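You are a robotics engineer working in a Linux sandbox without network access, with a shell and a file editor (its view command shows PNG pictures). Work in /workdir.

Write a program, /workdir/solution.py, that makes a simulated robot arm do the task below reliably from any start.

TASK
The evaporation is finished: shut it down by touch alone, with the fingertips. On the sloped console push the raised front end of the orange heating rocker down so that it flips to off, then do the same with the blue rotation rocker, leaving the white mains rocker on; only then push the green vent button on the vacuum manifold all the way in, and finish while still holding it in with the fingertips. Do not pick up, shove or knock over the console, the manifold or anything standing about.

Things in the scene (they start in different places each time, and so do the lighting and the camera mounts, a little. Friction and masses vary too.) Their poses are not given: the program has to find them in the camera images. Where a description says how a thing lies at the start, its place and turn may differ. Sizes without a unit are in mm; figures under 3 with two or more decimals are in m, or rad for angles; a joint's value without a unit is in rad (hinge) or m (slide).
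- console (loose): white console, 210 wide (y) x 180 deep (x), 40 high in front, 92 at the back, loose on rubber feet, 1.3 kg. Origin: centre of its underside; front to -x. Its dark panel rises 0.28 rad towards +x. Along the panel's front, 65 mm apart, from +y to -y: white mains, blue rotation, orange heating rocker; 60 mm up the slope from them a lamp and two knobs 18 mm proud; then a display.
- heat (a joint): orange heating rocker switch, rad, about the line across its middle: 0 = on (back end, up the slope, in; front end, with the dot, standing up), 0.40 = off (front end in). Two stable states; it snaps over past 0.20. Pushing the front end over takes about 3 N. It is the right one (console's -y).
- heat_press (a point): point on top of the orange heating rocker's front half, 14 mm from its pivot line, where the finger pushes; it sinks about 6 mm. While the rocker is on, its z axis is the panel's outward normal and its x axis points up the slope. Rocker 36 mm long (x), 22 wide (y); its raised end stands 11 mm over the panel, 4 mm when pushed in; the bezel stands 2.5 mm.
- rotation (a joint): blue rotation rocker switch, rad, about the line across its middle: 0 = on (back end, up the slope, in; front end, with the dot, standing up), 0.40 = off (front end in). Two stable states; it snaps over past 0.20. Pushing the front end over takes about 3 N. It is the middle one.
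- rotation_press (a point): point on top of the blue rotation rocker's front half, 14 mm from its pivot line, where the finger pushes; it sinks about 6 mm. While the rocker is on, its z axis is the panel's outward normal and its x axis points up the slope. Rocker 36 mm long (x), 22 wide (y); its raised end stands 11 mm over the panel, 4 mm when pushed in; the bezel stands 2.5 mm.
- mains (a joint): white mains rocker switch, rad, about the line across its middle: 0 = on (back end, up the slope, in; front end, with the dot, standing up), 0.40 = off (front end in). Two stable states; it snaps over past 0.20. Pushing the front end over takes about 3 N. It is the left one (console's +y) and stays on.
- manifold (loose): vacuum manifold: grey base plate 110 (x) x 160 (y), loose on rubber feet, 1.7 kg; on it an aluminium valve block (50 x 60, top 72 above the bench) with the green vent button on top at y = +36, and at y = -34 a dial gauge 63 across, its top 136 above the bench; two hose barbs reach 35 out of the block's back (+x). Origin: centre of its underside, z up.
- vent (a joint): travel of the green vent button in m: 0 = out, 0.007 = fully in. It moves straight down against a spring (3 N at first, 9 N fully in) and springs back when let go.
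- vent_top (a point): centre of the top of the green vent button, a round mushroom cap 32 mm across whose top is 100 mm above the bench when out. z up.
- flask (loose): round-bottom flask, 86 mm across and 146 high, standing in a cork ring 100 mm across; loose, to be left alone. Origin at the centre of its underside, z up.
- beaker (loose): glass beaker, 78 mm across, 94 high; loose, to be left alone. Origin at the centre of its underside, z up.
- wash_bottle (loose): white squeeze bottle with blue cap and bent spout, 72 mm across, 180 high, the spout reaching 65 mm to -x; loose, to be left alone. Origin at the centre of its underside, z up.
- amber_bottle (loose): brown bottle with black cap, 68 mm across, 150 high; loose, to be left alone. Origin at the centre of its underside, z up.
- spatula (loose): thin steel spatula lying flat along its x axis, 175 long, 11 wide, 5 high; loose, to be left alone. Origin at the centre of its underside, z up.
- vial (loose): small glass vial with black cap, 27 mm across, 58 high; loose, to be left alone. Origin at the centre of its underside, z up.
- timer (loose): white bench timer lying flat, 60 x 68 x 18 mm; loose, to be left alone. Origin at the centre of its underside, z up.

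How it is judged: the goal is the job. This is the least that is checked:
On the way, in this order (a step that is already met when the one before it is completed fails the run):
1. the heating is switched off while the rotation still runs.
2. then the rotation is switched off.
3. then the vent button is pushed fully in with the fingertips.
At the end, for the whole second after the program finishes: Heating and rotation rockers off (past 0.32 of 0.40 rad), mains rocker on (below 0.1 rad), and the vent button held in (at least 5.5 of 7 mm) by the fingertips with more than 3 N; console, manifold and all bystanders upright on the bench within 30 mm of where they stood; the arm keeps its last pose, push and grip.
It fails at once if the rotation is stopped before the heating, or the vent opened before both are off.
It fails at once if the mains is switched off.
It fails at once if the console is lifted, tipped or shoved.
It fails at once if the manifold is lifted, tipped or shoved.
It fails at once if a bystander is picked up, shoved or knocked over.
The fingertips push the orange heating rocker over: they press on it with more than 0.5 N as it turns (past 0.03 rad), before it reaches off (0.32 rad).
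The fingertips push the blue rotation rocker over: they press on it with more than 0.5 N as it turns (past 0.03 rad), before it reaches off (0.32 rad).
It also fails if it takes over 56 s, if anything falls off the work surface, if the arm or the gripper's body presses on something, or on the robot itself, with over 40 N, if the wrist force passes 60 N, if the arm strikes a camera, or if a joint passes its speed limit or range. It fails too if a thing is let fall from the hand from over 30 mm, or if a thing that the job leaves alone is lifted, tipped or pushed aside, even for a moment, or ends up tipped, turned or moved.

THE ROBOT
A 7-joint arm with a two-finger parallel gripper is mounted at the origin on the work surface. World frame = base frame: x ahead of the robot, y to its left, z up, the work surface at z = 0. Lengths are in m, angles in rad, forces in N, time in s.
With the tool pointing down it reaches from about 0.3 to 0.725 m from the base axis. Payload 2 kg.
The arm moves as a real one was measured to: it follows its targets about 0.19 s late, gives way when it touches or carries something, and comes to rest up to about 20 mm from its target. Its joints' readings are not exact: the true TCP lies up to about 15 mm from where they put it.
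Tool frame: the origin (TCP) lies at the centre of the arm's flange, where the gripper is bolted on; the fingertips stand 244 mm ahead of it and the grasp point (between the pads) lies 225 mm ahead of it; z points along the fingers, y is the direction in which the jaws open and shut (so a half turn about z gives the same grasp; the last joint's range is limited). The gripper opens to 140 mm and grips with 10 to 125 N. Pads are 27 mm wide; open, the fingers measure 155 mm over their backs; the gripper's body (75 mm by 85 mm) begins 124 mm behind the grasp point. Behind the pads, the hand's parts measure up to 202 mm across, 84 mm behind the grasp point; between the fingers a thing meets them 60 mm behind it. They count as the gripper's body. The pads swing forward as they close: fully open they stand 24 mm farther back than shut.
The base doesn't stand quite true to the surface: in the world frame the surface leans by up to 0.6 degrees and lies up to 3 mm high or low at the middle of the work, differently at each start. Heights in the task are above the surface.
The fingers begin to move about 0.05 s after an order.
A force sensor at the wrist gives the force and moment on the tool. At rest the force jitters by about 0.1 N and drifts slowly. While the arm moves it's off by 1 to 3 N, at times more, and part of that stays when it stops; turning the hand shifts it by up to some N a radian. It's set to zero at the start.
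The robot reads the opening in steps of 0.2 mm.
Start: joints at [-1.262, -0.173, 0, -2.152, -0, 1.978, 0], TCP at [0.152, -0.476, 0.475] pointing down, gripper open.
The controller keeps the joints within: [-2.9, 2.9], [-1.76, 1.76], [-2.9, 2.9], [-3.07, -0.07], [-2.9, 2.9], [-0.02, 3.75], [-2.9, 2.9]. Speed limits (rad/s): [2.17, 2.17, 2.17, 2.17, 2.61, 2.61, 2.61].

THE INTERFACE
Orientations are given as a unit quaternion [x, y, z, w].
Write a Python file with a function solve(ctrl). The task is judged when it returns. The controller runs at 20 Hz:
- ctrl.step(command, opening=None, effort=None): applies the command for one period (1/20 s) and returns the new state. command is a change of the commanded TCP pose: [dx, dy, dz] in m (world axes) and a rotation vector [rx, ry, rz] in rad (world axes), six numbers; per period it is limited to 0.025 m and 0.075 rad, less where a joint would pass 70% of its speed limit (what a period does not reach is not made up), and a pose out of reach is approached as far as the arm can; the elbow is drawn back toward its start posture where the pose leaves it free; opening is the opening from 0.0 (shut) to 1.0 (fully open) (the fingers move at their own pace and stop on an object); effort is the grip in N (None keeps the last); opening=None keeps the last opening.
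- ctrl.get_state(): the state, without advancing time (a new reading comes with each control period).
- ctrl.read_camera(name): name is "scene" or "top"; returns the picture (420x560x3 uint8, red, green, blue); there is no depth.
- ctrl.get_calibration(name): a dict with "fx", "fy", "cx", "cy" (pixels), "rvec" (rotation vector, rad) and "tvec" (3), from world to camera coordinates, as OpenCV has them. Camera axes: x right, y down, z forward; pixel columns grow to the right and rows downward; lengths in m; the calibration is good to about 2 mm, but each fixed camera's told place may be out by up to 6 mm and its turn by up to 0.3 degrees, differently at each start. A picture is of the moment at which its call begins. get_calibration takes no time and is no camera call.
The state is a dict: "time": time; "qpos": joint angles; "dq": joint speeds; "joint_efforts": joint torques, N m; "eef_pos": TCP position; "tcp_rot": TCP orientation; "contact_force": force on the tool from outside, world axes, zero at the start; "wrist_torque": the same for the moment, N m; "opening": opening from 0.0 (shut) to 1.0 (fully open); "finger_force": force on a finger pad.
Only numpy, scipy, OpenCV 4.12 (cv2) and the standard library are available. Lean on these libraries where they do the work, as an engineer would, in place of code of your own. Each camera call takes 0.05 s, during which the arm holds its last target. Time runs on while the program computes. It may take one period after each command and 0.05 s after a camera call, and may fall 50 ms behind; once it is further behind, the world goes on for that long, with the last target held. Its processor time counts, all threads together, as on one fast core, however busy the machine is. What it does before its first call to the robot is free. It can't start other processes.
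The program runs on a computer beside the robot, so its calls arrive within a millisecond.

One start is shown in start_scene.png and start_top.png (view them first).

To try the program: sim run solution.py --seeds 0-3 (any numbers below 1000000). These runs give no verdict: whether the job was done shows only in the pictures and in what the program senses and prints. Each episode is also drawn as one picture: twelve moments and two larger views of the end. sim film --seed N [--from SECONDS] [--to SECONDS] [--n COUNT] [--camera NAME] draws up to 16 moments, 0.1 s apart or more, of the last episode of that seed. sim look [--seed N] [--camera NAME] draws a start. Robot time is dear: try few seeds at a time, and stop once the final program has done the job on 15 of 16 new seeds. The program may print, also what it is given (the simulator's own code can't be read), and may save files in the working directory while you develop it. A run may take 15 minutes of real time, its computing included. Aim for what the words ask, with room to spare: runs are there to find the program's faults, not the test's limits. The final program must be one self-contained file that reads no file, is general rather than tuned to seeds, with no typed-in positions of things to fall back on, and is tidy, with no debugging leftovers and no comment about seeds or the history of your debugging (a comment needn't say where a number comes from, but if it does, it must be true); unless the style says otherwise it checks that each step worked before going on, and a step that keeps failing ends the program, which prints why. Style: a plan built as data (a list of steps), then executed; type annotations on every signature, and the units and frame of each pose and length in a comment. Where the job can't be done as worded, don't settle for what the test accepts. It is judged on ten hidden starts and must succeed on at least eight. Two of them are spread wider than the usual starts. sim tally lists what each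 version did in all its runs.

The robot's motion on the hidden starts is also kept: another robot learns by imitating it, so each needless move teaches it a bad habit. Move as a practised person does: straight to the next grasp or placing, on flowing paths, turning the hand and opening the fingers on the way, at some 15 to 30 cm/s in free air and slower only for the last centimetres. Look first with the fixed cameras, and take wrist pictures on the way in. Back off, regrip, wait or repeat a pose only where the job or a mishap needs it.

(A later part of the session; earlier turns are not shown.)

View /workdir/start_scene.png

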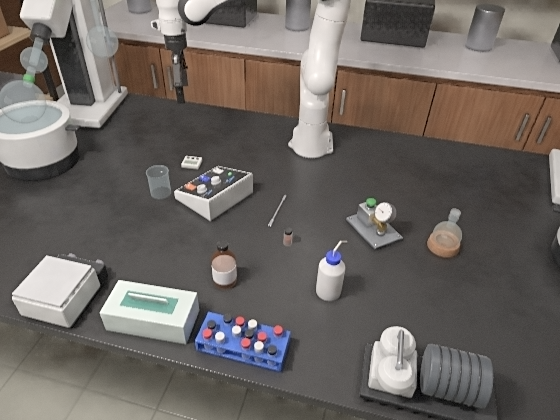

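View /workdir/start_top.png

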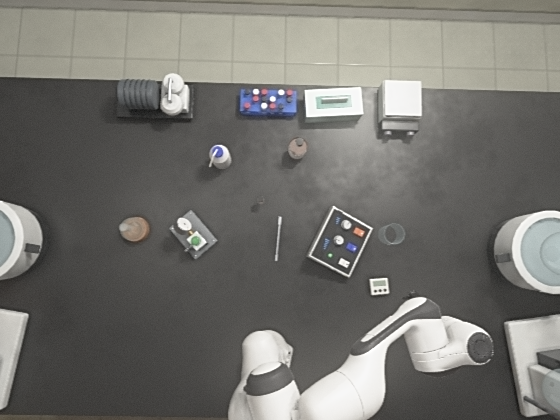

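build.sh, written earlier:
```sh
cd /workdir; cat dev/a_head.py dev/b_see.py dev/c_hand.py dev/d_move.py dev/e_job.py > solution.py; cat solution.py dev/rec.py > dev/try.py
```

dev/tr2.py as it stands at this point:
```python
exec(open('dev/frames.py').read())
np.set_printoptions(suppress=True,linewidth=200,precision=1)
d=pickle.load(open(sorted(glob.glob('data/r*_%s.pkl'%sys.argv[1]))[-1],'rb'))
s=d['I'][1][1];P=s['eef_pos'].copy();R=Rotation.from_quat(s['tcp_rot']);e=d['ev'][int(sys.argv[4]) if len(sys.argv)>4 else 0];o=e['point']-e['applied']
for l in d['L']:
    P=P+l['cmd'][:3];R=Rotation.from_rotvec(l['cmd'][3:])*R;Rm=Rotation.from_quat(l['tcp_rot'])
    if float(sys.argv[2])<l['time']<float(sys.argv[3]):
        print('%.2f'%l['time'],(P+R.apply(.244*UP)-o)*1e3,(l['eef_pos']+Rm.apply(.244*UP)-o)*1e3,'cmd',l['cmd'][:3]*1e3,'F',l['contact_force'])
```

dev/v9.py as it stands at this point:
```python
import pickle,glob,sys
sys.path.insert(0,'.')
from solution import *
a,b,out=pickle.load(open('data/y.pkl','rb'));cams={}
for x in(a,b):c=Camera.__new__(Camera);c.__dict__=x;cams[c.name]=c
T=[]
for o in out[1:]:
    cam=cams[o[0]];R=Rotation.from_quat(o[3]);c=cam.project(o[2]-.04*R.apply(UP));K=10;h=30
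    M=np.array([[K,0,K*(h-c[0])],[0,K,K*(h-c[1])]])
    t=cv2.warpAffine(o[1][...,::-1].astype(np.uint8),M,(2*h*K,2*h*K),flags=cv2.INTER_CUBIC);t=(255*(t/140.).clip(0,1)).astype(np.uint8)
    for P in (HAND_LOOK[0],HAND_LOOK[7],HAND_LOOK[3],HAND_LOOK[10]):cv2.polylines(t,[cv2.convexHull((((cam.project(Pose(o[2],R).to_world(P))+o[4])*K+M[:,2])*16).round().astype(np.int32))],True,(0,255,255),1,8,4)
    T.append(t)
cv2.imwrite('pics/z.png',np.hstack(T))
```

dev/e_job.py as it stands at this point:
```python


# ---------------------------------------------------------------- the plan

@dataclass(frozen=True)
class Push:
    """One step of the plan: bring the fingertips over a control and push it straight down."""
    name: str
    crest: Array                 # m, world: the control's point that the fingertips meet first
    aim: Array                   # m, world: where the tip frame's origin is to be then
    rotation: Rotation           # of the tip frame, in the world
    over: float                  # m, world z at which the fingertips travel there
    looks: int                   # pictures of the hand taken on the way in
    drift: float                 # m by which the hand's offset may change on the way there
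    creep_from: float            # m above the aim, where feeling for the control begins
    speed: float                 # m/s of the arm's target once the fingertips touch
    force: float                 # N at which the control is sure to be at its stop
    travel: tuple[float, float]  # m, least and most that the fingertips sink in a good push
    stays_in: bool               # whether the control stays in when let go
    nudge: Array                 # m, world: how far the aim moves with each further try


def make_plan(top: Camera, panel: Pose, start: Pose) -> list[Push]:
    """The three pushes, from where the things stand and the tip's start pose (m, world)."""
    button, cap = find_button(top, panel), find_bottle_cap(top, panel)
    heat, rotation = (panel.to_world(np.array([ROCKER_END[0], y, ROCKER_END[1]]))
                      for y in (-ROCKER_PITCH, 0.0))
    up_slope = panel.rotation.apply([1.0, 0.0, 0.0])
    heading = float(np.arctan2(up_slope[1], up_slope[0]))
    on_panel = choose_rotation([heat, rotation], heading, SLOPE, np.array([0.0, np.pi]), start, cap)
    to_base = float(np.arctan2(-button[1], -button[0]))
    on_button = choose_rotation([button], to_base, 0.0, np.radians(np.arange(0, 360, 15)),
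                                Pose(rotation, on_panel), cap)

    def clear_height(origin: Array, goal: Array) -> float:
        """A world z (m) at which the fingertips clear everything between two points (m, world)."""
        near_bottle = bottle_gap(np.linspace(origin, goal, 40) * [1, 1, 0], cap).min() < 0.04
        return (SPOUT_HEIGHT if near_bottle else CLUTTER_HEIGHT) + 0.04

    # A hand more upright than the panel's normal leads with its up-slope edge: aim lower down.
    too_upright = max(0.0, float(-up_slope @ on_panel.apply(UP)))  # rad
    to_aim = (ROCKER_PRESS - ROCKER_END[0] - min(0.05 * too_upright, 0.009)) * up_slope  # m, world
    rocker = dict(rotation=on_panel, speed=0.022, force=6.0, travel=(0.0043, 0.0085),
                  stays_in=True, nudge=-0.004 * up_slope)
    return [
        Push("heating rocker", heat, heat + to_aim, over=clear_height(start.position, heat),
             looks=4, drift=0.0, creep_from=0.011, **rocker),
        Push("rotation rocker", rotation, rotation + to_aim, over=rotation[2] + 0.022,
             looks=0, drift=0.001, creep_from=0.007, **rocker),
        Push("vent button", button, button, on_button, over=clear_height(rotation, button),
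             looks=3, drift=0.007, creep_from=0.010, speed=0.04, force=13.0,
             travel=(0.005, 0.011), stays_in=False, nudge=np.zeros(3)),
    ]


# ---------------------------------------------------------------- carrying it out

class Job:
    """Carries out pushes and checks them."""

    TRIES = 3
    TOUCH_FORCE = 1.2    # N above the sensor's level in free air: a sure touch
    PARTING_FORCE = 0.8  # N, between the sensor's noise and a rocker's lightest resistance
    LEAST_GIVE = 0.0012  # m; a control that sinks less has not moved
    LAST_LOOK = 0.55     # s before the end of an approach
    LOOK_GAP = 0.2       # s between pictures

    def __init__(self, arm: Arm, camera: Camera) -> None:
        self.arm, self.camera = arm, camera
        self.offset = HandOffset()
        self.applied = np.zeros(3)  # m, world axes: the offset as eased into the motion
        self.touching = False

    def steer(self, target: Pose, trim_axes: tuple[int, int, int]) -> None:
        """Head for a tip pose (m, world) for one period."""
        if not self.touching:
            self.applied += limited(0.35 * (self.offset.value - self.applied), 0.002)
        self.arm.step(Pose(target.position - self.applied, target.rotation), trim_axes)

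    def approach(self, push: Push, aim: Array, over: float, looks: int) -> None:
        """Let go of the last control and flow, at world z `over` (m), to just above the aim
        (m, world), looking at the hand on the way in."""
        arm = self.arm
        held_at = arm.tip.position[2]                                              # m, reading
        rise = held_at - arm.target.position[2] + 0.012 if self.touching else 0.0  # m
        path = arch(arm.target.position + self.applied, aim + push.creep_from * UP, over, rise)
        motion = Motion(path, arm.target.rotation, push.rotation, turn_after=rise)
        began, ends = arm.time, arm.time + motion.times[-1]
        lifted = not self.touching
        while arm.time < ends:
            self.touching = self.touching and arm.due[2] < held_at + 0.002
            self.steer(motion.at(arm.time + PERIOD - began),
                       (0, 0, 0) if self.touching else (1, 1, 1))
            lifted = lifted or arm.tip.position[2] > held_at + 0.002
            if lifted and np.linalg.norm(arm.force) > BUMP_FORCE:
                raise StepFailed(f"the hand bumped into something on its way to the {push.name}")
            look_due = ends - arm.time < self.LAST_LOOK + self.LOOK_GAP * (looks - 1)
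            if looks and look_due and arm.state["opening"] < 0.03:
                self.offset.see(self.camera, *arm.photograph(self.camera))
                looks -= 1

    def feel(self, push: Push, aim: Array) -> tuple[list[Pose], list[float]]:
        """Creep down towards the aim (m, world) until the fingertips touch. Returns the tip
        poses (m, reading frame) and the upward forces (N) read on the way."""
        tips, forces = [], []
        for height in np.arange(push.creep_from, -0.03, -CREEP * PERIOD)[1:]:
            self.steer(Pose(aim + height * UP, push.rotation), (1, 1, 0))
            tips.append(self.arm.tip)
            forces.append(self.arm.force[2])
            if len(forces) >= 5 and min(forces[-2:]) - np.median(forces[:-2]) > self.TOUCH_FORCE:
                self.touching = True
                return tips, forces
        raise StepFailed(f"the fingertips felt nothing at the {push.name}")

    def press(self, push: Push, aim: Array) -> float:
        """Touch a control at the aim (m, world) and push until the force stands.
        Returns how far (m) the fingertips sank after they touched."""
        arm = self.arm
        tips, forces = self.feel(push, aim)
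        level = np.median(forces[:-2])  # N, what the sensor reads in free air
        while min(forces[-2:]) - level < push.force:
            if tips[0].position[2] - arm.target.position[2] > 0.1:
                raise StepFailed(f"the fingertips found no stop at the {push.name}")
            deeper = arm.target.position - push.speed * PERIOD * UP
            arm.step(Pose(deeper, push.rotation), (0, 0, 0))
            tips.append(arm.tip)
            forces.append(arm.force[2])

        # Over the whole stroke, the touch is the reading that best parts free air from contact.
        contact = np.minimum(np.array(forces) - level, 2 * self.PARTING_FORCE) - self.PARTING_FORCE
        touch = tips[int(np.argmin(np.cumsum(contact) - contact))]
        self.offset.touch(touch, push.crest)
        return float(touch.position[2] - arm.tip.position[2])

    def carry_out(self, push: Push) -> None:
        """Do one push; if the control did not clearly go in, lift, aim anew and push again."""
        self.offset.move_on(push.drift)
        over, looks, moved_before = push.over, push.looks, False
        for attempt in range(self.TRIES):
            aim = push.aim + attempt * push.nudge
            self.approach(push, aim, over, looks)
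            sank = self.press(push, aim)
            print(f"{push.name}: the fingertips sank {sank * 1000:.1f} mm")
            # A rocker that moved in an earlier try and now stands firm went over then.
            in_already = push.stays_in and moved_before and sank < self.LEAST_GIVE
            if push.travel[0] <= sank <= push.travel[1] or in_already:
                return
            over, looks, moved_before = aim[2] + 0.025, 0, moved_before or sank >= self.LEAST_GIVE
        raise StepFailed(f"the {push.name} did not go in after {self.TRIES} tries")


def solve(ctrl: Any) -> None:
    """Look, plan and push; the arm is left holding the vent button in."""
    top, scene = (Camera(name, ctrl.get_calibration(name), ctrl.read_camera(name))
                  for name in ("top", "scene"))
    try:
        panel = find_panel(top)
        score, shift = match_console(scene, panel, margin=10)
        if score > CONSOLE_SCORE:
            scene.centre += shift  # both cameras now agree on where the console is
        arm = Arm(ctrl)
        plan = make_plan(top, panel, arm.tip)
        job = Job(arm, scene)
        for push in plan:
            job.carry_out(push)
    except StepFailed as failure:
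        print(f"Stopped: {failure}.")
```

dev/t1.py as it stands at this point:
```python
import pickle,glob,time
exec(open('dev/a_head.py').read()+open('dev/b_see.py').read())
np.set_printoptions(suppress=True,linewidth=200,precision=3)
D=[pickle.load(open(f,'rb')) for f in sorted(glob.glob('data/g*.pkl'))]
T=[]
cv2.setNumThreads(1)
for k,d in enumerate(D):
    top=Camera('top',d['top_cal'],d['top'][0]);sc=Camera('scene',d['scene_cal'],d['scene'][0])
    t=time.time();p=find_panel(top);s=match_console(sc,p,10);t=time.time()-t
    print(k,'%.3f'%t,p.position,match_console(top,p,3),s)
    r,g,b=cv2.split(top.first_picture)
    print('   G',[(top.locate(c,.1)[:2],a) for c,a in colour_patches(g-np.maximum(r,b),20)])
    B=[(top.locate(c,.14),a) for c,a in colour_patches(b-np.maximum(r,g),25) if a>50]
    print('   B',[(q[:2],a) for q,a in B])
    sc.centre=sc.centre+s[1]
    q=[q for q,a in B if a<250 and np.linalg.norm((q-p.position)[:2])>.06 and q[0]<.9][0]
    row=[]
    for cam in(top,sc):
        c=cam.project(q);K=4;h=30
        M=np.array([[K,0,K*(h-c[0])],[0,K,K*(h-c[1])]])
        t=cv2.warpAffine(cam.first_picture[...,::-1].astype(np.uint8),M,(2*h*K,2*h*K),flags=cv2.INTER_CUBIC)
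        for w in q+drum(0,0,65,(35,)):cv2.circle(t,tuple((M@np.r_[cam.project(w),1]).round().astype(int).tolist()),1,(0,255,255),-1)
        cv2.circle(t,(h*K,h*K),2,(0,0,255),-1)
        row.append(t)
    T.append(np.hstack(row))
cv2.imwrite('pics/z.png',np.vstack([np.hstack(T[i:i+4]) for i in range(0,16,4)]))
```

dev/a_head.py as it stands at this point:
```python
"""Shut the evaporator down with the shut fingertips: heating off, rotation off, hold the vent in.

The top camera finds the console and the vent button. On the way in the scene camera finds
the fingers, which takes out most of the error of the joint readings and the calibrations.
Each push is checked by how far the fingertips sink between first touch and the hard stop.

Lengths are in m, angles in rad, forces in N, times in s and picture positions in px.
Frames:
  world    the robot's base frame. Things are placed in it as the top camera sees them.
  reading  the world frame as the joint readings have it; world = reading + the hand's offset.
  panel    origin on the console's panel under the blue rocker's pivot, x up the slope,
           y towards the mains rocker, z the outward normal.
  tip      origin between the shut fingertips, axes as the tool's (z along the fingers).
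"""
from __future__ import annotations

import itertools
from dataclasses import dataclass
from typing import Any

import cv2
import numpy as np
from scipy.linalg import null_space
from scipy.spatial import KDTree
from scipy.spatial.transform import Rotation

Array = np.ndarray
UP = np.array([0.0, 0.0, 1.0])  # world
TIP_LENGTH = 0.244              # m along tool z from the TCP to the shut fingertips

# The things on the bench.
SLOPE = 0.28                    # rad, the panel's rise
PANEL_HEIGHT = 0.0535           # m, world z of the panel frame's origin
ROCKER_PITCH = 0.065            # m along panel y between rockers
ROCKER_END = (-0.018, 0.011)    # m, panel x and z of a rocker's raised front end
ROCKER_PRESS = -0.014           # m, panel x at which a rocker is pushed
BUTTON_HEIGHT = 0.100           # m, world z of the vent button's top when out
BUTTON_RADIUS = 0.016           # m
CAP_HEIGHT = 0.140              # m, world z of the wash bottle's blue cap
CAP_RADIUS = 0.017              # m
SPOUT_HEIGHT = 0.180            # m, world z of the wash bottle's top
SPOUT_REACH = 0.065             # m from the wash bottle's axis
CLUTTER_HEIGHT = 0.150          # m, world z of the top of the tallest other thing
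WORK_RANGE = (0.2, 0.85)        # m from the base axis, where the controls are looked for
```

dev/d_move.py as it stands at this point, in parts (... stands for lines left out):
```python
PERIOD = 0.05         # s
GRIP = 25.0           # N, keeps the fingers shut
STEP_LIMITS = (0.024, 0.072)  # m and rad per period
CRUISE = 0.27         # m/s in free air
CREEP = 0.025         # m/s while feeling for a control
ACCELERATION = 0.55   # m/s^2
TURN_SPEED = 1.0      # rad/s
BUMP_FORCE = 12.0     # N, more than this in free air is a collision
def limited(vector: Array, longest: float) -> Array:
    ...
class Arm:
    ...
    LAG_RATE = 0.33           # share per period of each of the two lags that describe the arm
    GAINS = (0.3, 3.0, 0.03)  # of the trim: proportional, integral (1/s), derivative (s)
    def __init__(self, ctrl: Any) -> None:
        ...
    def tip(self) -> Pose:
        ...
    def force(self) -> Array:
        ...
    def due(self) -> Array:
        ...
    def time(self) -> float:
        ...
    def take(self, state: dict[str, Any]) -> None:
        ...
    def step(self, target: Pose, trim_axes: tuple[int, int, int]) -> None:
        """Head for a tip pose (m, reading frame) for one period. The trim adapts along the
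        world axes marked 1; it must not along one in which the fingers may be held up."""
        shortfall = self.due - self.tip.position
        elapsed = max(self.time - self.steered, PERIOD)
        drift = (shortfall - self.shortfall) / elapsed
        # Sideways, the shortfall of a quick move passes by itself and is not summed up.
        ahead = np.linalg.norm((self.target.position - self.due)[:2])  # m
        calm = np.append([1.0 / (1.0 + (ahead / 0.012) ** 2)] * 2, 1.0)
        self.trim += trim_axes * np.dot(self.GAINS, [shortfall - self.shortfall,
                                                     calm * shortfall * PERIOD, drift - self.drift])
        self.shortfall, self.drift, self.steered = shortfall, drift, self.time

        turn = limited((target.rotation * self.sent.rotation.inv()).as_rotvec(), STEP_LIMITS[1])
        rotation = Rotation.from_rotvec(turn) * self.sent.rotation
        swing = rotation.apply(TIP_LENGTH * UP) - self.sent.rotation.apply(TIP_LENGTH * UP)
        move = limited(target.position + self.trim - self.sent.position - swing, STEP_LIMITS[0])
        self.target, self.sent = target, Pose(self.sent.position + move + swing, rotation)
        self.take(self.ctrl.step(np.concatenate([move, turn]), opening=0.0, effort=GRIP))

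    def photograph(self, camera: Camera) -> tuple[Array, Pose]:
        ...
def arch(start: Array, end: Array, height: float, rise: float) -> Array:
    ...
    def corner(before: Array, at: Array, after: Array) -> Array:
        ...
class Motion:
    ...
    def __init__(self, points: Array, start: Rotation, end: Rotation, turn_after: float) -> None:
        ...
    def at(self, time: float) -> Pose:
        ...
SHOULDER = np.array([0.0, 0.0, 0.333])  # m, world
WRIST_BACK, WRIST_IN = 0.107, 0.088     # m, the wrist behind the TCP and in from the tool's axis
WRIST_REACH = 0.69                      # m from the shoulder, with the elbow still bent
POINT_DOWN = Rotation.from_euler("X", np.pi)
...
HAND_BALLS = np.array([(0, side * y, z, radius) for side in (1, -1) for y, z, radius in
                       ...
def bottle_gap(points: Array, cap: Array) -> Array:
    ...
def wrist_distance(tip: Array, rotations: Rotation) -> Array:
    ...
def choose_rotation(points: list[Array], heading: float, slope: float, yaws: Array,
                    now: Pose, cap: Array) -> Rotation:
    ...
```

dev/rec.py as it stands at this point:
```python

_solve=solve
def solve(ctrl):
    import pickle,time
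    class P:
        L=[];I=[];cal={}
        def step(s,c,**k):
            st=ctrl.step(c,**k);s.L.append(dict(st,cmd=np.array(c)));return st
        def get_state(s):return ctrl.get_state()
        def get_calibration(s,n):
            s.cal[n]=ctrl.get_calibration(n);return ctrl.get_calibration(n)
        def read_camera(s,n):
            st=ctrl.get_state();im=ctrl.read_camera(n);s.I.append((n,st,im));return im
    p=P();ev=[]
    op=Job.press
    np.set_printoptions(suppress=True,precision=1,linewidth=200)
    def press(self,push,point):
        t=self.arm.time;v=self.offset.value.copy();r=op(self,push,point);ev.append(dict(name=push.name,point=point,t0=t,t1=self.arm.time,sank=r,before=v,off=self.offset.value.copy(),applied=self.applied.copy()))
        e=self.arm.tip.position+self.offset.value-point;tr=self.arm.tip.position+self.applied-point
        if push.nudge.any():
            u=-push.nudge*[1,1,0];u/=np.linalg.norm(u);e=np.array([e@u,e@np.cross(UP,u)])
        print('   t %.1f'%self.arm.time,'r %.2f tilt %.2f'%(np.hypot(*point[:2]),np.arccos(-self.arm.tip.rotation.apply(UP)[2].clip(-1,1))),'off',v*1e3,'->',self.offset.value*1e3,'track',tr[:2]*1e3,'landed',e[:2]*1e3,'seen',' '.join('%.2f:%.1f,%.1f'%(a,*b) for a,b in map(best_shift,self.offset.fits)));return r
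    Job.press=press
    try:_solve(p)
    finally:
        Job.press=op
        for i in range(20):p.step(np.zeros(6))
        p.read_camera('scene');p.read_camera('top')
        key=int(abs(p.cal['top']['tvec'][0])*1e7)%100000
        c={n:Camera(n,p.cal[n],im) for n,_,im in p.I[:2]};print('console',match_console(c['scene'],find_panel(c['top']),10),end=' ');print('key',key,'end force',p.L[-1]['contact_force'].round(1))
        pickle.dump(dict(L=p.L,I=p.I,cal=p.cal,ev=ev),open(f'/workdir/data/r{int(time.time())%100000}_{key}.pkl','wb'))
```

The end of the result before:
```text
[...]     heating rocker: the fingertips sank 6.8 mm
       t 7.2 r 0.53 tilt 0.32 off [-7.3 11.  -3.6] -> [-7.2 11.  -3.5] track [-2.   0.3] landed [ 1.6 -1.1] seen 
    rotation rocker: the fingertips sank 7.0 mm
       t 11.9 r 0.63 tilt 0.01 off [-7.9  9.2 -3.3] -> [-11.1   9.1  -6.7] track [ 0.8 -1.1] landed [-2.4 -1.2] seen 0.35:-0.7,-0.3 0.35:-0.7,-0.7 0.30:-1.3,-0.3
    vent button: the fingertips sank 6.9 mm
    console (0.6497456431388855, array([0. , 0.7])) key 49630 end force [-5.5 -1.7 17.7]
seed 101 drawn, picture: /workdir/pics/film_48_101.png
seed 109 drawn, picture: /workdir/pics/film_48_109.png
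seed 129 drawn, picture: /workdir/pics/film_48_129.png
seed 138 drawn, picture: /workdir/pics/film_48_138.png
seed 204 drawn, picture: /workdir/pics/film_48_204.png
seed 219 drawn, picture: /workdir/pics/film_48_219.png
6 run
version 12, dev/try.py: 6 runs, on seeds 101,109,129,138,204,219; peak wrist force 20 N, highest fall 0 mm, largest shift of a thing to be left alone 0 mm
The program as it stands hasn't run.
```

```bash
cd /workdir; cat > dev/ba.py <<'E'
exec(open('dev/frames.py').read())
T=[]
for f in sys.argv[1:]:
    d=pickle.load(open(f,'rb'));cams={n:Camera(n,d['cal'][n],im) for n,s,im in d['I'][:2]}
    p=find_panel(cams['top']);cams['scene'].centre+=match_console(cams['scene'],p,10)[1];col=[]
    for n,i in(('scene',-2),('top',-1)):
      cam=cams[n];c=cam.project(p.position);a,b=cam.project(p.to_world(np.array([[0,.065,0],[0,-.065,0]])));u=(b-a)/np.linalg.norm(b-a)
      if u[0]<0:u=-u
      A=np.c_[u,[-u[1],u[0]]]/5.
      for im in(cam.first_picture,d['I'][i][2]):col.append(cv2.warpAffine(im[...,::-1].astype(np.uint8),np.c_[A,c-A@[160,55]],(320,110),flags=cv2.INTER_LANCZOS4|cv2.WARP_INVERSE_MAP))
    t=np.vstack(col);cv2.putText(t,f[-9:-4],(2,12),0,.4,(0,255,0));T.append(t)
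T+=[T[0]*0]*(-len(T)%6)
cv2.imwrite('pics/z.png',np.vstack([np.hstack(T[i:i+6]) for i in range(0,len(T),6)]))
E
python3 dev/ba.py data/r*.pkl; python3 dev/tr2.py 33934 4.3 5.1 0;python3 dev/tr2.py 33934 5.1 7.1 1; python3 dev/tr2.py 33934 7.7 9.3 2; python3 dev/tr2.py 7537 6.2 7.2 1
```

View /workdir/pics/z.png

View /workdir/pics/film_48_109.png

```text
4.32 [ 2.6 -0.   3.9] [-0.3 -2.   8.4] cmd [ 0.   0.2 -1.2] F [-0.3 -1.5  3.2]
4.37 [2.6 0.1 2.6] [-0.2 -2.   7.9] cmd [ 0.   0.2 -1.2] F [-0.2 -0.8  2.5]
4.42 [2.6 0.1 1.5] [-0.2 -2.   7.7] cmd [ 0.   0.  -1.1] F [-0.8 -1.   3.4]
4.47 [2.6 0.1 0.4] [-0.2 -2.   7.5] cmd [ 0.   0.  -1.1] F [-1.2 -1.   4.4]
4.52 [ 2.6  0.1 -0.7] [-0.2 -2.   7.3] cmd [ 0.   0.  -1.1] F [-1.3 -0.9  4.7]
4.57 [ 2.6  0.1 -1.8] [-0.2 -2.   7.2] cmd [ 0.   0.  -1.1] F [-1.4 -1.   5. ]
4.62 [ 2.6  0.1 -2.9] [-0.2 -2.   7. ] cmd [ 0.   0.  -1.1] F [-1.5 -1.1  5.1]
4.67 [ 2.6  0.1 -4. ] [-0.2 -2.   6.8] cmd [ 0.   0.  -1.1] F [-1.5 -1.1  5.5]
4.72 [ 2.6  0.1 -5.1] [-0.2 -2.   6.4] cmd [ 0.   0.  -1.1] F [-1.4 -1.   5.1]
4.77 [ 2.6  0.1 -6.2] [-0.3 -2.   5.9] cmd [ 0.   0.  -1.1] F [-1.1 -1.   5.1]
4.82 [ 2.6  0.1 -7.3] [-0.3 -2.   5.3] cmd [ 0.   0.  -1.1] F [-2.8 -0.7  8.6]
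4.87 [ 2.6  0.1 -8.4] [-0.3 -1.9  5.1] cmd [ 0.   0.  -1.1] F [-2.7 -0.9 10.7]
4.92 [ 2.6  0.1 -6.4] [-0.3 -1.9  5.1] cmd [0.  0.  1.9] F [-3.  -0.8 11.5]
4.97 [ 2.6  0.1 -3.1] [-0.3 -1.9  5.1] cmd [0.  0.  3.3] F [-2.8 -0.6 11.5]
5.02 [2.6 0.1 1.6] [-0.3 -1.9  5.2] cmd [0.  0.  4.7] F [-2.5 -0.7 10. ]
5.07 [2.6 0.1 7.6] [-0.3 -1.9  5.4] cmd [0.  0.  6.1] F [-2.4 -1.   8.2]
5.12 [-6.2 -2.3  9. ] [-9.  -4.3  0.6] cmd [0.  0.  6.3] F [-1.7 -1.   5.9]
5.17 [-6.2 -2.3 14.5] [-9.  -4.3  0.9] cmd [0.  0.  5.5] F [-1.2 -1.   2.9]
5.22 [-6.1 -2.3 19.2] [-8.8 -4.2  1.2] cmd [0.  0.  4.7] F [-0.1 -1.   0.2]
5.27 [-5.8 -2.3 22.9] [-8.4 -3.9  1.9] cmd [0.3 0.  3.6] F [ 0.4 -0.7 -1. ]
5.32 [-5.1 -2.2 25. ] [-7.5 -3.6  3.4] cmd [0.7 0.  2.1] F [-0.2 -1.1 -1.1]
5.37 [-3.4 -1.5 27.3] [-6.1 -3.5  5.7] cmd [1.7 0.8 2.3] F [-0.3 -1.3 -0.5]
5.42 [-2.1 -0.6 27.4] [-4.3 -3.6  8.7] cmd [1.3 0.9 0.1] F [ 0.2 -1.   0.2]
5.47 [-1.5  0.2 25.5] [-2.4 -3.6 11.9] cmd [ 0.6  0.8 -1.9] F [-0.2 -0.9 -0.2]
5.52 [-1.5  0.8 23. ] [-0.7 -3.4 14.8] cmd [-0.   0.6 -2.5] F [ 0.3 -1.   0.1]
5.57 [-1.7  1.1 20.4] [ 0.8 -3.  17. ] cmd [-0.2  0.3 -2.6] F [-0.2 -0.7  0.4]
5.62 [-2.2  1.2 18.2] [ 1.8 -2.3 18. ] cmd [-0.5  0.1 -2.2] F [ 1.  -0.8  1. ]
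5.67 [-2.6  1.1 16.5] [ 1.9 -1.5 17.9] cmd [-0.4 -0.1 -1.6] F [ 0.3 -0.9 -0.1]
5.72 [-2.6  1.  15.2] [ 1.9 -0.9 17.7] cmd [ 0.1 -0.1 -1.3] F [ 0.4 -1.  -0. ]
5.77 [-2.9  1.  13.8] [ 1.9 -0.5 17.3] cmd [-0.4  0.  -1.4] F [ 0.6 -1.  -0.2]
5.82 [-3.2  1.1 12.6] [ 1.6 -0.3 16.6] cmd [-0.3  0.  -1.2] F [ 0.3 -1.1 -0. ]
5.87 [-3.4  1.1 11.4] [ 1.2 -0.2 15.7] cmd [-0.2  0.  -1.2] F [ 0.5 -0.9 -0.2]
5.92 [-3.4  1.2 10.2] [ 0.5 -0.2 14.6] cmd [-0.   0.1 -1.2] F [ 0.5 -0.6  0.2]
5.97 [-3.2  1.3  8.9] [-0.3 -0.3 13.3] cmd [ 0.2  0.1 -1.2] F [ 0.2 -0.8  0.3]
6.02 [-2.9  1.4  7.7] [-1.1 -0.4 12. ] cmd [ 0.3  0.1 -1.2] F [ 0.2 -1.2  0.1]
6.07 [-2.6  1.4  6.4] [-1.8 -0.4 10.7] cmd [ 0.4  0.1 -1.2] F [-0.  -1.2  0. ]
6.12 [-2.2  1.5  5.2] [-2.4 -0.4  9.4] cmd [ 0.4  0.  -1.2] F [ 0.2 -1.  -0.2]
6.17 [-1.7  1.5  3.9] [-2.9 -0.3  8.2] cmd [ 0.4 -0.  -1.2] F [ 0.2 -0.9 -0.4]
6.22 [-1.3  1.5  2.7] [-3.3 -0.1  7. ] cmd [ 0.5 -0.  -1.2] F [ 0.1 -1.1 -0.4]
6.27 [-0.7  1.4  1.5] [-3.7  0.1  5.7] cmd [ 0.6 -0.1 -1.2] F [ 0.2 -1.2 -0.1]
6.32 [0.  1.3 0.2] [-4.2  0.3  4.5] cmd [ 0.7 -0.1 -1.2] F [-0.1 -1.   0.3]
6.37 [ 0.8  1.1 -1. ] [-4.6  0.5  3.2] cmd [ 0.8 -0.1 -1.2] F [ 0.1 -1.1 -0.4]
6.42 [ 1.6  1.  -2.3] [-5.1  0.7  1.9] cmd [ 0.8 -0.1 -1.2] F [ 0.4 -1.1 -0.2]
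6.47 [ 2.5  0.9 -3.5] [-5.3  0.9  0.6] cmd [ 0.9 -0.1 -1.2] F [ 0.2 -0.5 -0. ]
6.52 [ 3.3  0.7 -4.8] [-5.4  0.9 -0.5] cmd [ 0.8 -0.2 -1.2] F [-1.  -0.6  6.5]
6.57 [ 3.9  0.6 -6. ] [-5.2  0.9 -0.5] cmd [ 0.7 -0.1 -1.2] F [-1.3 -0.8  4.3]
6.62 [ 3.9  0.6 -7.1] [-5.2  0.9 -0.5] cmd [ 0.   0.  -1.1] F [-1.1 -0.6  4.1]
6.67 [ 3.9  0.6 -8.2] [-5.2  0.9 -0.5] cmd [ 0.   0.  -1.1] F [-1.1 -0.7  4.7]
6.72 [ 3.9  0.6 -9.3] [-5.2  0.9 -0.5] cmd [ 0.   0.  -1.1] F [-1.2 -0.8  5.2]
6.77 [  3.9   0.6 -10.4] [-5.3  0.9 -0.6] cmd [ 0.   0.  -1.1] F [-1.1 -0.7  5.5]
6.82 [  3.9   0.6 -11.5] [-5.3  0.9 -0.6] cmd [ 0.   0.  -1.1] F [-1.2 -0.6  5.7]
6.87 [  3.9   0.6 -12.6] [-5.3  0.9 -0.6] cmd [ 0.   0.  -1.1] F [-1.3 -0.6  6.4]
6.92 [  3.9   0.6 -13.7] [-5.3  0.9 -0.7] cmd [ 0.   0.  -1.1] F [-1.5 -0.6  6.9]
6.97 [  3.9   0.6 -11.8] [-5.3  0.9 -0.7] cmd [0.  0.  1.9] F [-1.7 -0.6  7.6]
7.02 [ 3.9  0.6 -8.5] [-5.3  0.9 -0.7] cmd [0.  0.  3.3] F [-1.6 -0.8  8. ]
7.07 [ 3.9  0.6 -3.8] [-5.2  0.9 -0.7] cmd [0.  0.  4.7] F [-2.  -0.7  8. ]
7.72 [ 0.8 17.6 28. ] [ 6.4 42.2 18.3] cmd [ 0.1 -5.  -0.3] F [ 0.   0.3 -0.4]
7.77 [ 0.9 13.7 27.3] [ 5.1 35.  19.3] cmd [ 0.1 -3.9 -0.7] F [ 0.2 -1.  -0.1]
7.82 [ 1.1 10.7 26.1] [ 3.7 27.7 20.4] cmd [ 0.3 -3.1 -1.2] F [ 0.4 -1.8  0.1]
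7.87 [ 1.4  8.2 24.3] [ 2.4 20.9 21.5] cmd [ 0.2 -2.5 -1.8] F [ 0.2 -1.1  0.1]
7.92 [ 1.6  6.2 22.1] [ 1.2 15.  22.3] cmd [ 0.2 -2.  -2.2] F [ 0.1 -1.6  0.1]
7.97 [ 1.8  4.6 19.5] [ 0.3 10.3 22.8] cmd [ 0.2 -1.6 -2.6] F [ 0.2 -2.1  0.2]
8.02 [ 1.9  3.6 16.7] [-0.4  6.9 22.7] cmd [ 0.1 -1.  -2.8] F [ 0.  -1.8  0.7]
8.07 [ 2.   3.  14.1] [-1.1  4.7 21.8] cmd [ 0.1 -0.6 -2.6] F [-0.2 -2.2  0.5]
8.12 [ 2.2  2.8 11.9] [-1.7  3.5 20.2] cmd [ 0.3 -0.2 -2.2] F [-0.3 -1.8  0.1]
8.17 [ 2.6  2.6 10.2] [-2.4  3.  18. ] cmd [ 0.4 -0.2 -1.7] F [-0.2 -1.5  0.3]
8.22 [3.2 2.3 8.9] [-3.2  3.1 15.3] cmd [ 0.5 -0.3 -1.3] F [ 0.1 -1.   0.8]
8.27 [3.8 1.9 7.7] [-3.8  3.4 12.6] cmd [ 0.7 -0.4 -1.3] F [ 0.3 -1.1 -0.2]
8.32 [4.5 1.6 6.4] [-4.3  3.5 10. ] cmd [ 0.7 -0.3 -1.3] F [ 0.4 -1.1  0.3]
8.37 [5.2 1.4 5.2] [-4.4  3.6  7.8] cmd [ 0.7 -0.3 -1.3] F [ 0.6 -1.2 -0. ]
8.42 [5.7 1.  3.9] [-4.1  3.4  6.5] cmd [ 0.5 -0.3 -1.3] F [-1.4 -0.6  3.7]
8.47 [5.9 0.8 2.7] [-4.   3.4  6.2] cmd [ 0.2 -0.2 -1.3] F [-2.5 -0.4  3.8]
8.52 [5.9 0.8 1.6] [-3.9  3.4  6.1] cmd [ 0.   0.  -1.1] F [-2.5 -0.2  4.2]
8.57 [5.9 0.8 0.5] [-3.9  3.4  6.1] cmd [ 0.   0.  -1.1] F [-3.  -0.2  4.7]
8.62 [ 5.9  0.8 -0.6] [-3.9  3.4  6. ] cmd [ 0.   0.  -1.1] F [-2.8 -0.4  4.8]
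8.67 [ 5.9  0.8 -1.7] [-4.   3.4  5.9] cmd [ 0.   0.  -1.1] F [-2.7 -0.4  5. ]
8.72 [ 5.9  0.8 -2.8] [-4.   3.4  5.8] cmd [ 0.   0.  -1.1] F [-2.6 -0.7  5.3]
8.77 [ 5.9  0.8 -3.9] [-4.   3.4  5.5] cmd [ 0.   0.  -1.1] F [-2.6 -0.5  5.4]
8.82 [ 5.9  0.8 -5. ] [-4.1  3.4  5.1] cmd [ 0.   0.  -1.1] F [-2.1 -0.7  5.3]
8.87 [ 5.9  0.8 -6.1] [-4.2  3.4  4.5] cmd [ 0.   0.  -1.1] F [-1.9 -0.7  4.9]
8.92 [ 5.9  0.8 -7.2] [-4.   3.4  4.2] cmd [ 0.   0.  -1.1] F [-3.1 -0.5  7.8]
8.97 [ 5.9  0.8 -8.3] [-3.9  3.4  4.2] cmd [ 0.   0.  -1.1] F [-2.3 -0.4  7.5]
9.02 [ 5.9  0.8 -6.4] [-3.9  3.4  4.1] cmd [0.  0.  1.9] F [-2.4 -0.4  8.1]
9.07 [ 5.9  0.8 -3.1] [-3.9  3.4  4.1] cmd [0.  0.  3.3] F [-2.5 -0.5  8.3]
9.12 [5.9 0.8 1.6] [-3.9  3.3  4.2] cmd [0.  0.  4.7] F [-2.6 -0.5  7.2]
9.17 [5.9 0.8 7.7] [-3.7  3.3  4.3] cmd [0.  0.  6.1] F [-2.  -0.7  4.5]
9.22 [ 5.9  0.8 14. ] [-3.4  3.3  4.5] cmd [0.  0.  6.3] F [-0.4 -1.   1.4]
9.27 [ 5.9  0.8 19.4] [-2.6  3.1  4.9] cmd [0.  0.  5.4] F [-0.1 -1.   0.1]
6.21 [ 2.8 -1.8  0.6] [-1.3  0.8  5.7] cmd [ 0.2 -0.2 -1.2] F [-0.8 -1.7 -0.2]
6.26 [ 3.  -2.  -0.6] [-1.2  1.   4.9] cmd [ 0.1 -0.2 -1.2] F [-1.3 -1.5  0. ]
6.31 [ 3.1 -2.3 -1.9] [-1.   1.1  4. ] cmd [ 0.1 -0.2 -1.2] F [-0.7 -1.5 -0.5]
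6.36 [ 3.2 -2.4 -3.1] [-0.8  1.1  2.9] cmd [ 0.1 -0.2 -1.2] F [-0.7 -1.7 -0. ]
6.41 [ 3.2 -2.6 -4.4] [-0.6  1.2  1.6] cmd [ 0.  -0.2 -1.2] F [-0.2 -1.7 -0. ]
6.46 [ 3.3 -2.8 -5.6] [-0.5  1.1  0.3] cmd [ 0.  -0.2 -1.2] F [-0.4 -2.2  0.2]
6.51 [ 3.4 -2.9 -6.9] [-0.3  1.1 -0.7] cmd [ 0.1 -0.1 -1.2] F [-1.7 -1.6  1.8]
6.56 [ 3.3 -3.1 -8.1] [-0.3  1.  -1.3] cmd [-0.  -0.2 -1.2] F [-1.3 -1.5  1.9]
6.61 [ 3.3 -3.1 -9.2] [-0.3  1.  -1.9] cmd [ 0.   0.  -1.1] F [-1.4 -1.2  1.8]
6.66 [  3.3  -3.1 -10.3] [-0.3  1.  -2.6] cmd [ 0.   0.  -1.1] F [-1.2 -1.2  2. ]
6.71 [  3.3  -3.1 -11.4] [-0.2  1.  -3.5] cmd [ 0.   0.  -1.1] F [-0.5 -0.9  1.5]
6.76 [  3.3  -3.1 -12.5] [ 0.   1.1 -4.7] cmd [ 0.   0.  -1.1] F [-0.5 -1.1  0.8]
6.81 [  3.3  -3.1 -13.6] [ 0.3  1.  -5.3] cmd [ 0.   0.  -1.1] F [-5.   0.4  8.6]
6.86 [  3.3  -3.1 -14.7] [ 0.3  0.9 -5.3] cmd [ 0.   0.  -1.1] F [-4.8  0.7  8. ]
6.91 [  3.3  -3.1 -12.6] [ 0.3  1.  -5.3] cmd [0.  0.  2.1] F [-5.   0.4  8.1]
6.96 [ 3.3 -3.1 -9.5] [ 0.3  0.9 -5.3] cmd [0.  0.  3.1] F [-4.9  0.5  8.3]
7.01 [ 3.3 -3.1 -4.7] [ 0.3  0.9 -5.3] cmd [0.  0.  4.7] F [-4.9  0.9  8.4]
7.06 [ 3.3 -3.1  1.3] [ 0.3  0.9 -5.2] cmd [0. 0. 6.] F [-4.8  0.7  7.1]
7.11 [ 3.3 -3.1  8.7] [ 0.4  0.8 -5. ] cmd [0.  0.  7.4] F [-4.4  0.7  4.2]
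7.16 [ 3.3 -3.1 17.5] [ 0.4  0.8 -4.8] cmd [0.  0.  8.8] F [-3.5 -0.1  1.4]
```

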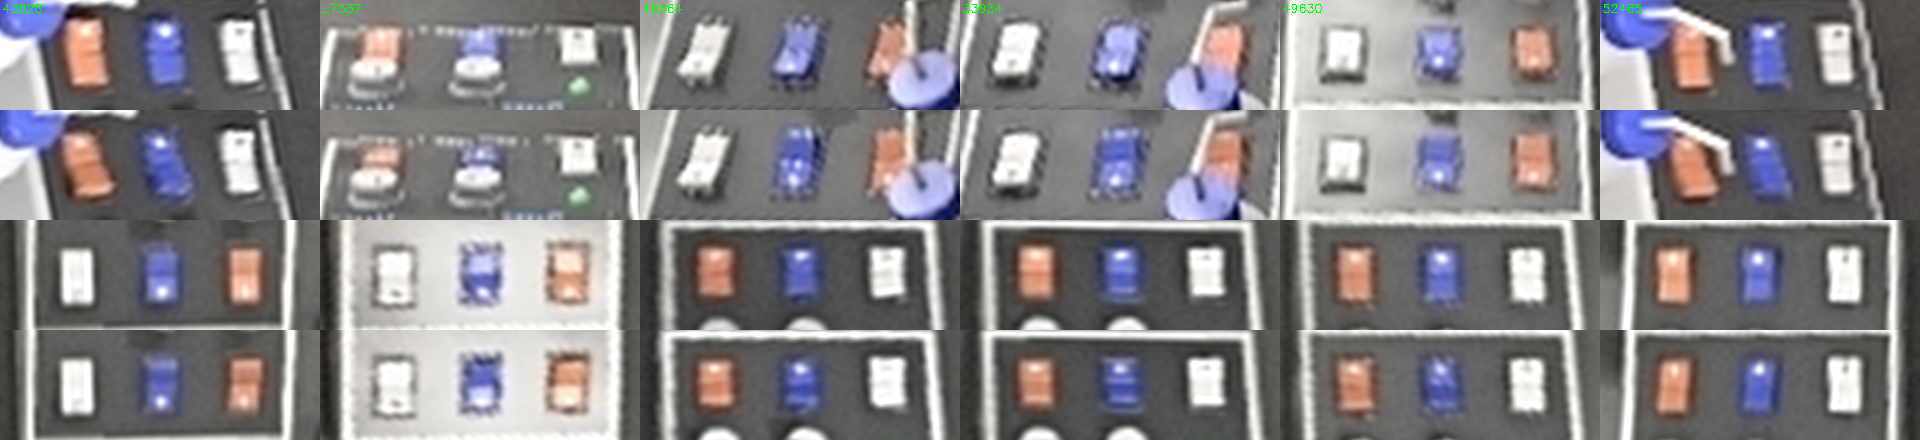

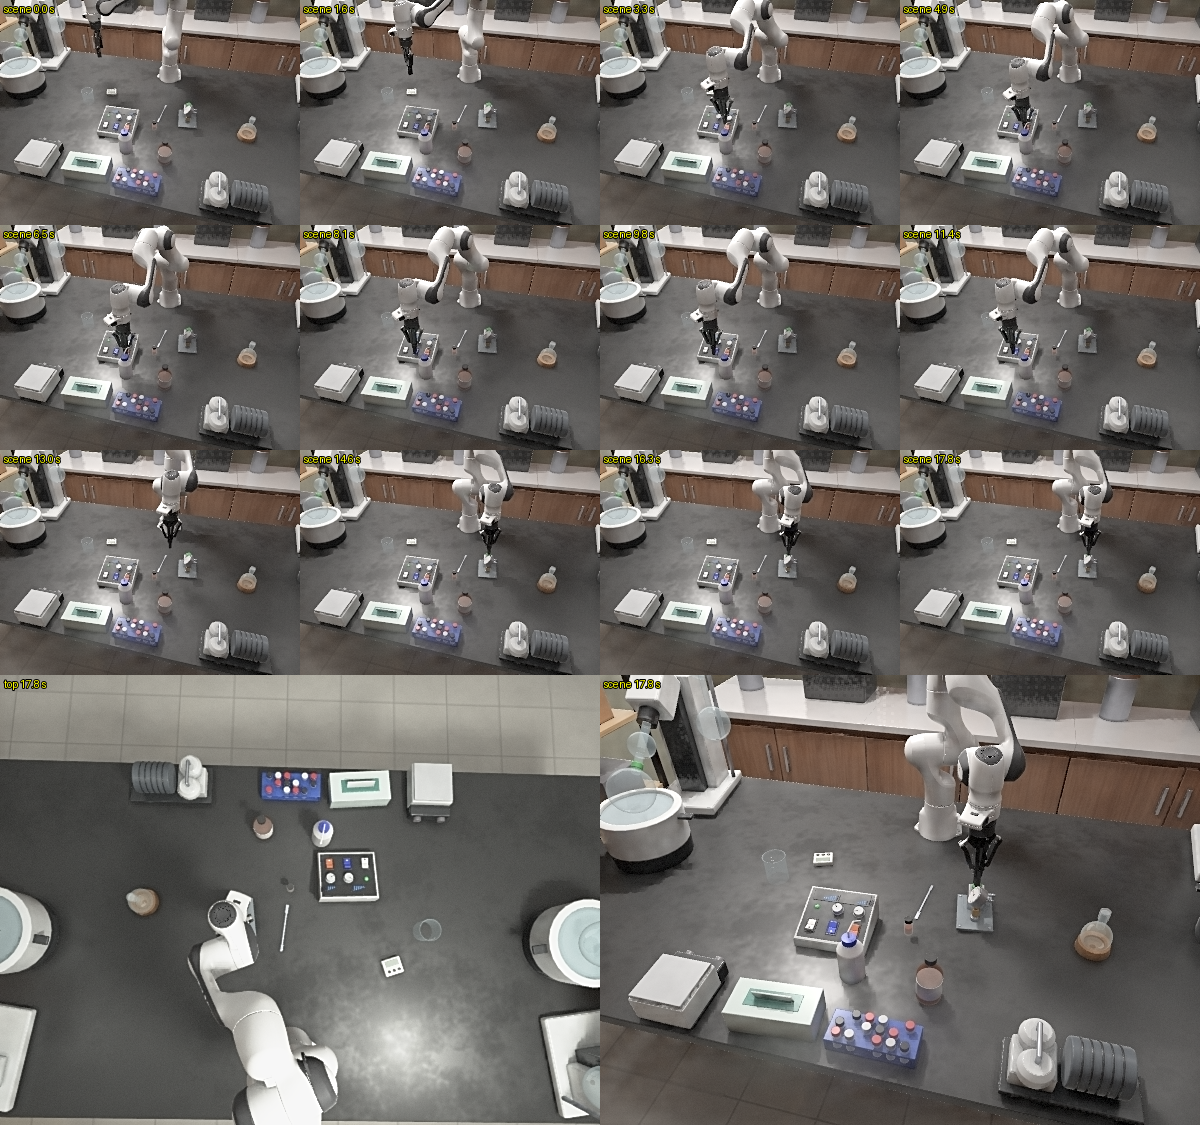

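```bash
cd /workdir; python3 - <<'E'
s=open('dev/e_job.py').read()
a=s.index("    # A hand more upright");b=s.index("    return [\n")
s=s[:a]+'''    # A hand more upright than the panel's normal ends the push with its up-slope edge, nearer
    # the pivot: it aims further down the slope, pushes harder and sinks less.
    too_upright = max(0.0, float(-up_slope @ on_panel.apply(UP)))  # rad
    to_aim = (ROCKER_PRESS - ROCKER_END[0] - min(0.05 * too_upright, 0.010)) * up_slope  # m, world
    sinks_till_flush = -ROCKER_END[0] * (ROCKER_THROW - too_upright)  # m
    rocker = dict(rotation=on_panel, speed=0.022, force=6.0 + 8.0 * too_upright,
                  travel=(np.clip(sinks_till_flush + 0.0014, 0.0024, 0.0042), 0.0085),
                  stays_in=True, nudge=-0.004 * up_slope)
'''+s[b:]
s=s.replace('''aim: Array) -> float:
        """Touch a control at the aim (m, world) and push until the force stands.
        Returns how far (m) the fingertips sank after they touched."""''','''aim: Array) -> Pose:
        """Touch a control at the aim (m, world) and push until the force stands.
        Returns the tip pose (m, reading frame) at which the fingertips touched."""''')
s=s.replace('''        touch = tips[int(np.argmin(np.cumsum(contact) - contact))]
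        self.offset.touch(touch, push.crest)
        return float(touch.position[2] - arm.tip.position[2])
''','''        return tips[int(np.argmin(np.cumsum(contact) - contact))]
''')
a=s.index("            sank = self.press");b=s.index("            over, looks, moved_before = aim")
s=s[:a]+'''            touch = self.press(push, aim)
            sank = touch.position[2] - self.arm.tip.position[2]  # m
            print(f"{push.name}: the fingertips sank {sank * 1000:.1f} mm")
            if push.stays_in and moved_before and sank < self.LEAST_GIVE:
                return  # it moved in an earlier try and its front end now stands firm: it is over
            self.offset.touch(touch, push.crest)
            if push.travel[0] <= sank <= push.travel[1]:
                return
'''+s[b:]
open('dev/e_job.py','w').write(s)
s=open('dev/a_head.py').read()
s=s.replace("BUTTON_HEIGHT =","ROCKER_THROW = 0.40             # rad from on to off\nBUTTON_HEIGHT =",1)
open('dev/a_head.py','w').write(s)
s=open('dev/d_move.py').read()
a=s.index("        # Sideways, the");b=s.index("        self.trim += trim_axes")
s=s[:a]+'''        # Sideways the shortfall is summed only in a calm descent, so that the trim found on the
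        # way down to one control is still there for the next.
        ahead = self.target.position - self.due  # m
        calm = float(ahead[2] <= 0) / (1.0 + (np.linalg.norm(ahead[:2]) / 0.012) ** 2)
        summed = np.array([calm, calm, 1.0]) * shortfall * PERIOD
'''+s[b:]
s=s.replace('''np.dot(self.GAINS, [shortfall - self.shortfall,
                                                     calm * shortfall * PERIOD, drift - self.drift])''','''np.dot(self.GAINS, [shortfall - self.shortfall, summed,
                                                     drift - self.drift])''')
open('dev/d_move.py','w').write(s)
s=open('dev/rec.py').read()
s=s.replace("r=op(self,push,point);","r=op(self,push,point);import copy;O=copy.deepcopy(self.offset);O.touch(r,push.crest);").replace("off=self.offset.value.copy()","off=O.value").replace("position+self.offset.value-point","position+O.value-point").replace("'->',self.offset.value","'->',O.value").replace("sank=r,","sank=0,")
open('dev/rec.py','w').write(s)
E
mv data/r*.pkl data/old/; sh dev/build.sh; sim run dev/try.py --seeds 101,109,129,9 | cut -c1-150; python3 dev/ba.py data/r*.pkl
```

View /workdir/pics/z.png

```text
seed 101: ran (14.55 s)
  peaks (forces smoothed over 0.04 s; joint_speed as a share of its limit): {'wrist_N': 17.01, 'joint_speed': 0.33}
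  printed:
       t 4.4 r 0.62 tilt 0.30 off [-6.5  3.  -5.5] -> [-8.1  2.1 -8. ] track [1.  0.4] landed [-0.7 -0.3] seen 0.44:1.3,0.0 0.44:1.3,-0.7 0.42:1.7,-0.
    heating rocker: the fingertips sank 5.6 mm
       t 6.8 r 0.57 tilt 0.31 off [-8.1  2.1 -8. ] -> [-8.1  2.1 -8. ] track [-0.   1.1] landed [0.4 1.1] seen 
    rotation rocker: the fingertips sank 5.4 mm
       t 12.2 r 0.69 tilt 0.02 off [-11.5   5.9  -6.8] -> [-11.2   5.9  -6.6] track [1.6 0.6] landed [1.9 0.6] seen 0.44:1.7,-1.0 0.40:1.7,-0.7 0.38:1
    vent button: the fingertips sank 7.3 mm
    console (0.778843879699707, array([-0.3,  0.7])) key 7537 end force [-5.2 -4.7 16.3]
seed 109: ran (14.46 s, 0.06 s of it while the program computed)
  peaks (forces smoothed over 0.04 s; joint_speed as a share of its limit): {'wrist_N': 17.08, 'joint_speed': 0.32}
  printed:
       t 4.8 r 0.69 tilt 0.04 off [-3. -0. -6.] -> [ -7.8  -2.2 -11.9] track [-0.4 -2.2] landed [5.5 4.1] seen 0.33:0.0,0.0 0.28:0.3,0.7 0.32:0.0,0.3 
    heating rocker: the fingertips sank 3.5 mm
       t 7.3 r 0.71 tilt 0.04 off [ -7.8  -2.2 -11.9] -> [ -8.7  -2.6 -13.2] track [-2.4  3. ] landed [ 3.2 -2.8] seen 
    rotation rocker: the fingertips sank 5.6 mm
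       t 12.1 r 0.45 tilt 0.02 off [-14.   -4.4 -11.7] -> [-9.1 -4.1 -7.4] track [-0.1  0.8] landed [4.8 1.1] seen 0.42:-0.3,-1.7 0.41:-0.3,-1.7 0.37:
    vent button: the fingertips sank 6.8 mm
    console (0.5744650363922119, array([6., 0.])) key 33934 end force [-4.2 -3.  16.5]
seed 129: ran (14.37 s, 0.27 s of it while the program computed)
  peaks (forces smoothed over 0.04 s; joint_speed as a share of its limit): {'wrist_N': 16.9, 'joint_speed': 0.29}
  printed:
       t 4.8 r 0.68 tilt 0.04 off [-5.9  6.8 -5.9] -> [-9.6  5.2 -9.9] track [-0.9 -1.4] landed [3.9 3.8] seen 0.45:2.7,-0.3 0.42:3.0,0.0 0.39:2.7,-0.
    heating rocker: the fingertips sank 4.4 mm
       t 7.4 r 0.69 tilt 0.04 off [-9.6  5.2 -9.9] -> [-10.    5.  -10.4] track [-2.1  2.7] landed [ 2.9 -2.1] seen 
    rotation rocker: the fingertips sank 5.6 mm
       t 12.0 r 0.47 tilt 0.02 off [-14.4   5.2  -9.2] -> [-13.4   5.3  -8.3] track [0.  0.9] landed [1.1 1. ] seen 0.44:0.3,-1.3 0.43:0.3,-1.3 0.40:0
    vent button: the fingertips sank 6.6 mm
    console (0.6585243940353394, array([-1.3, -0.7])) key 19364 end force [-4.1  0.2 16. ]
seed 9: ran (14.68 s, 0.33 s of it while the program computed)
  peaks (forces smoothed over 0.04 s; joint_speed as a share of its limit): {'wrist_N': 17.92, 'joint_speed': 0.47}
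  printed:
       t 5.4 r 0.73 tilt 0.11 off [ 0.5 11.5 -7.5] -> [ 0.9 11.7 -7.1] track [-1.1  0.6] landed [1.1 0.1] seen 0.51:3.3,2.0 0.52:3.7,2.0 0.52:3.7,2.0 
    heating rocker: the fingertips sank 6.0 mm
       t 8.0 r 0.68 tilt 0.11 off [ 0.9 11.7 -7.1] -> [ 0.8 11.6 -7.2] track [1.6 2.2] landed [ 0.9 -2.4] seen 
    rotation rocker: the fingertips sank 6.0 mm
       t 12.3 r 0.64 tilt 0.01 off [-3.2  7.4 -6.1] -> [-3.4  7.4 -6.2] track [ 1.4 -1.4] landed [ 1.3 -1.4] seen 0.36:-1.3,-1.3 0.41:-1.7,-1.7 0.39:-
    vent button: the fingertips sank 7.2 mm
    console (0.8182457089424133, array([ 1.3, -1. ])) key 37352 end force [-5.1  0.4 17.4]
seed 9 drawn, picture: /workdir/pics/film_52_9.png
seed 101 drawn, picture: /workdir/pics/film_52_101.png
seed 109 drawn, picture: /workdir/pics/film_52_109.png
seed 129 drawn, picture: /workdir/pics/film_52_129.png
4 run
```

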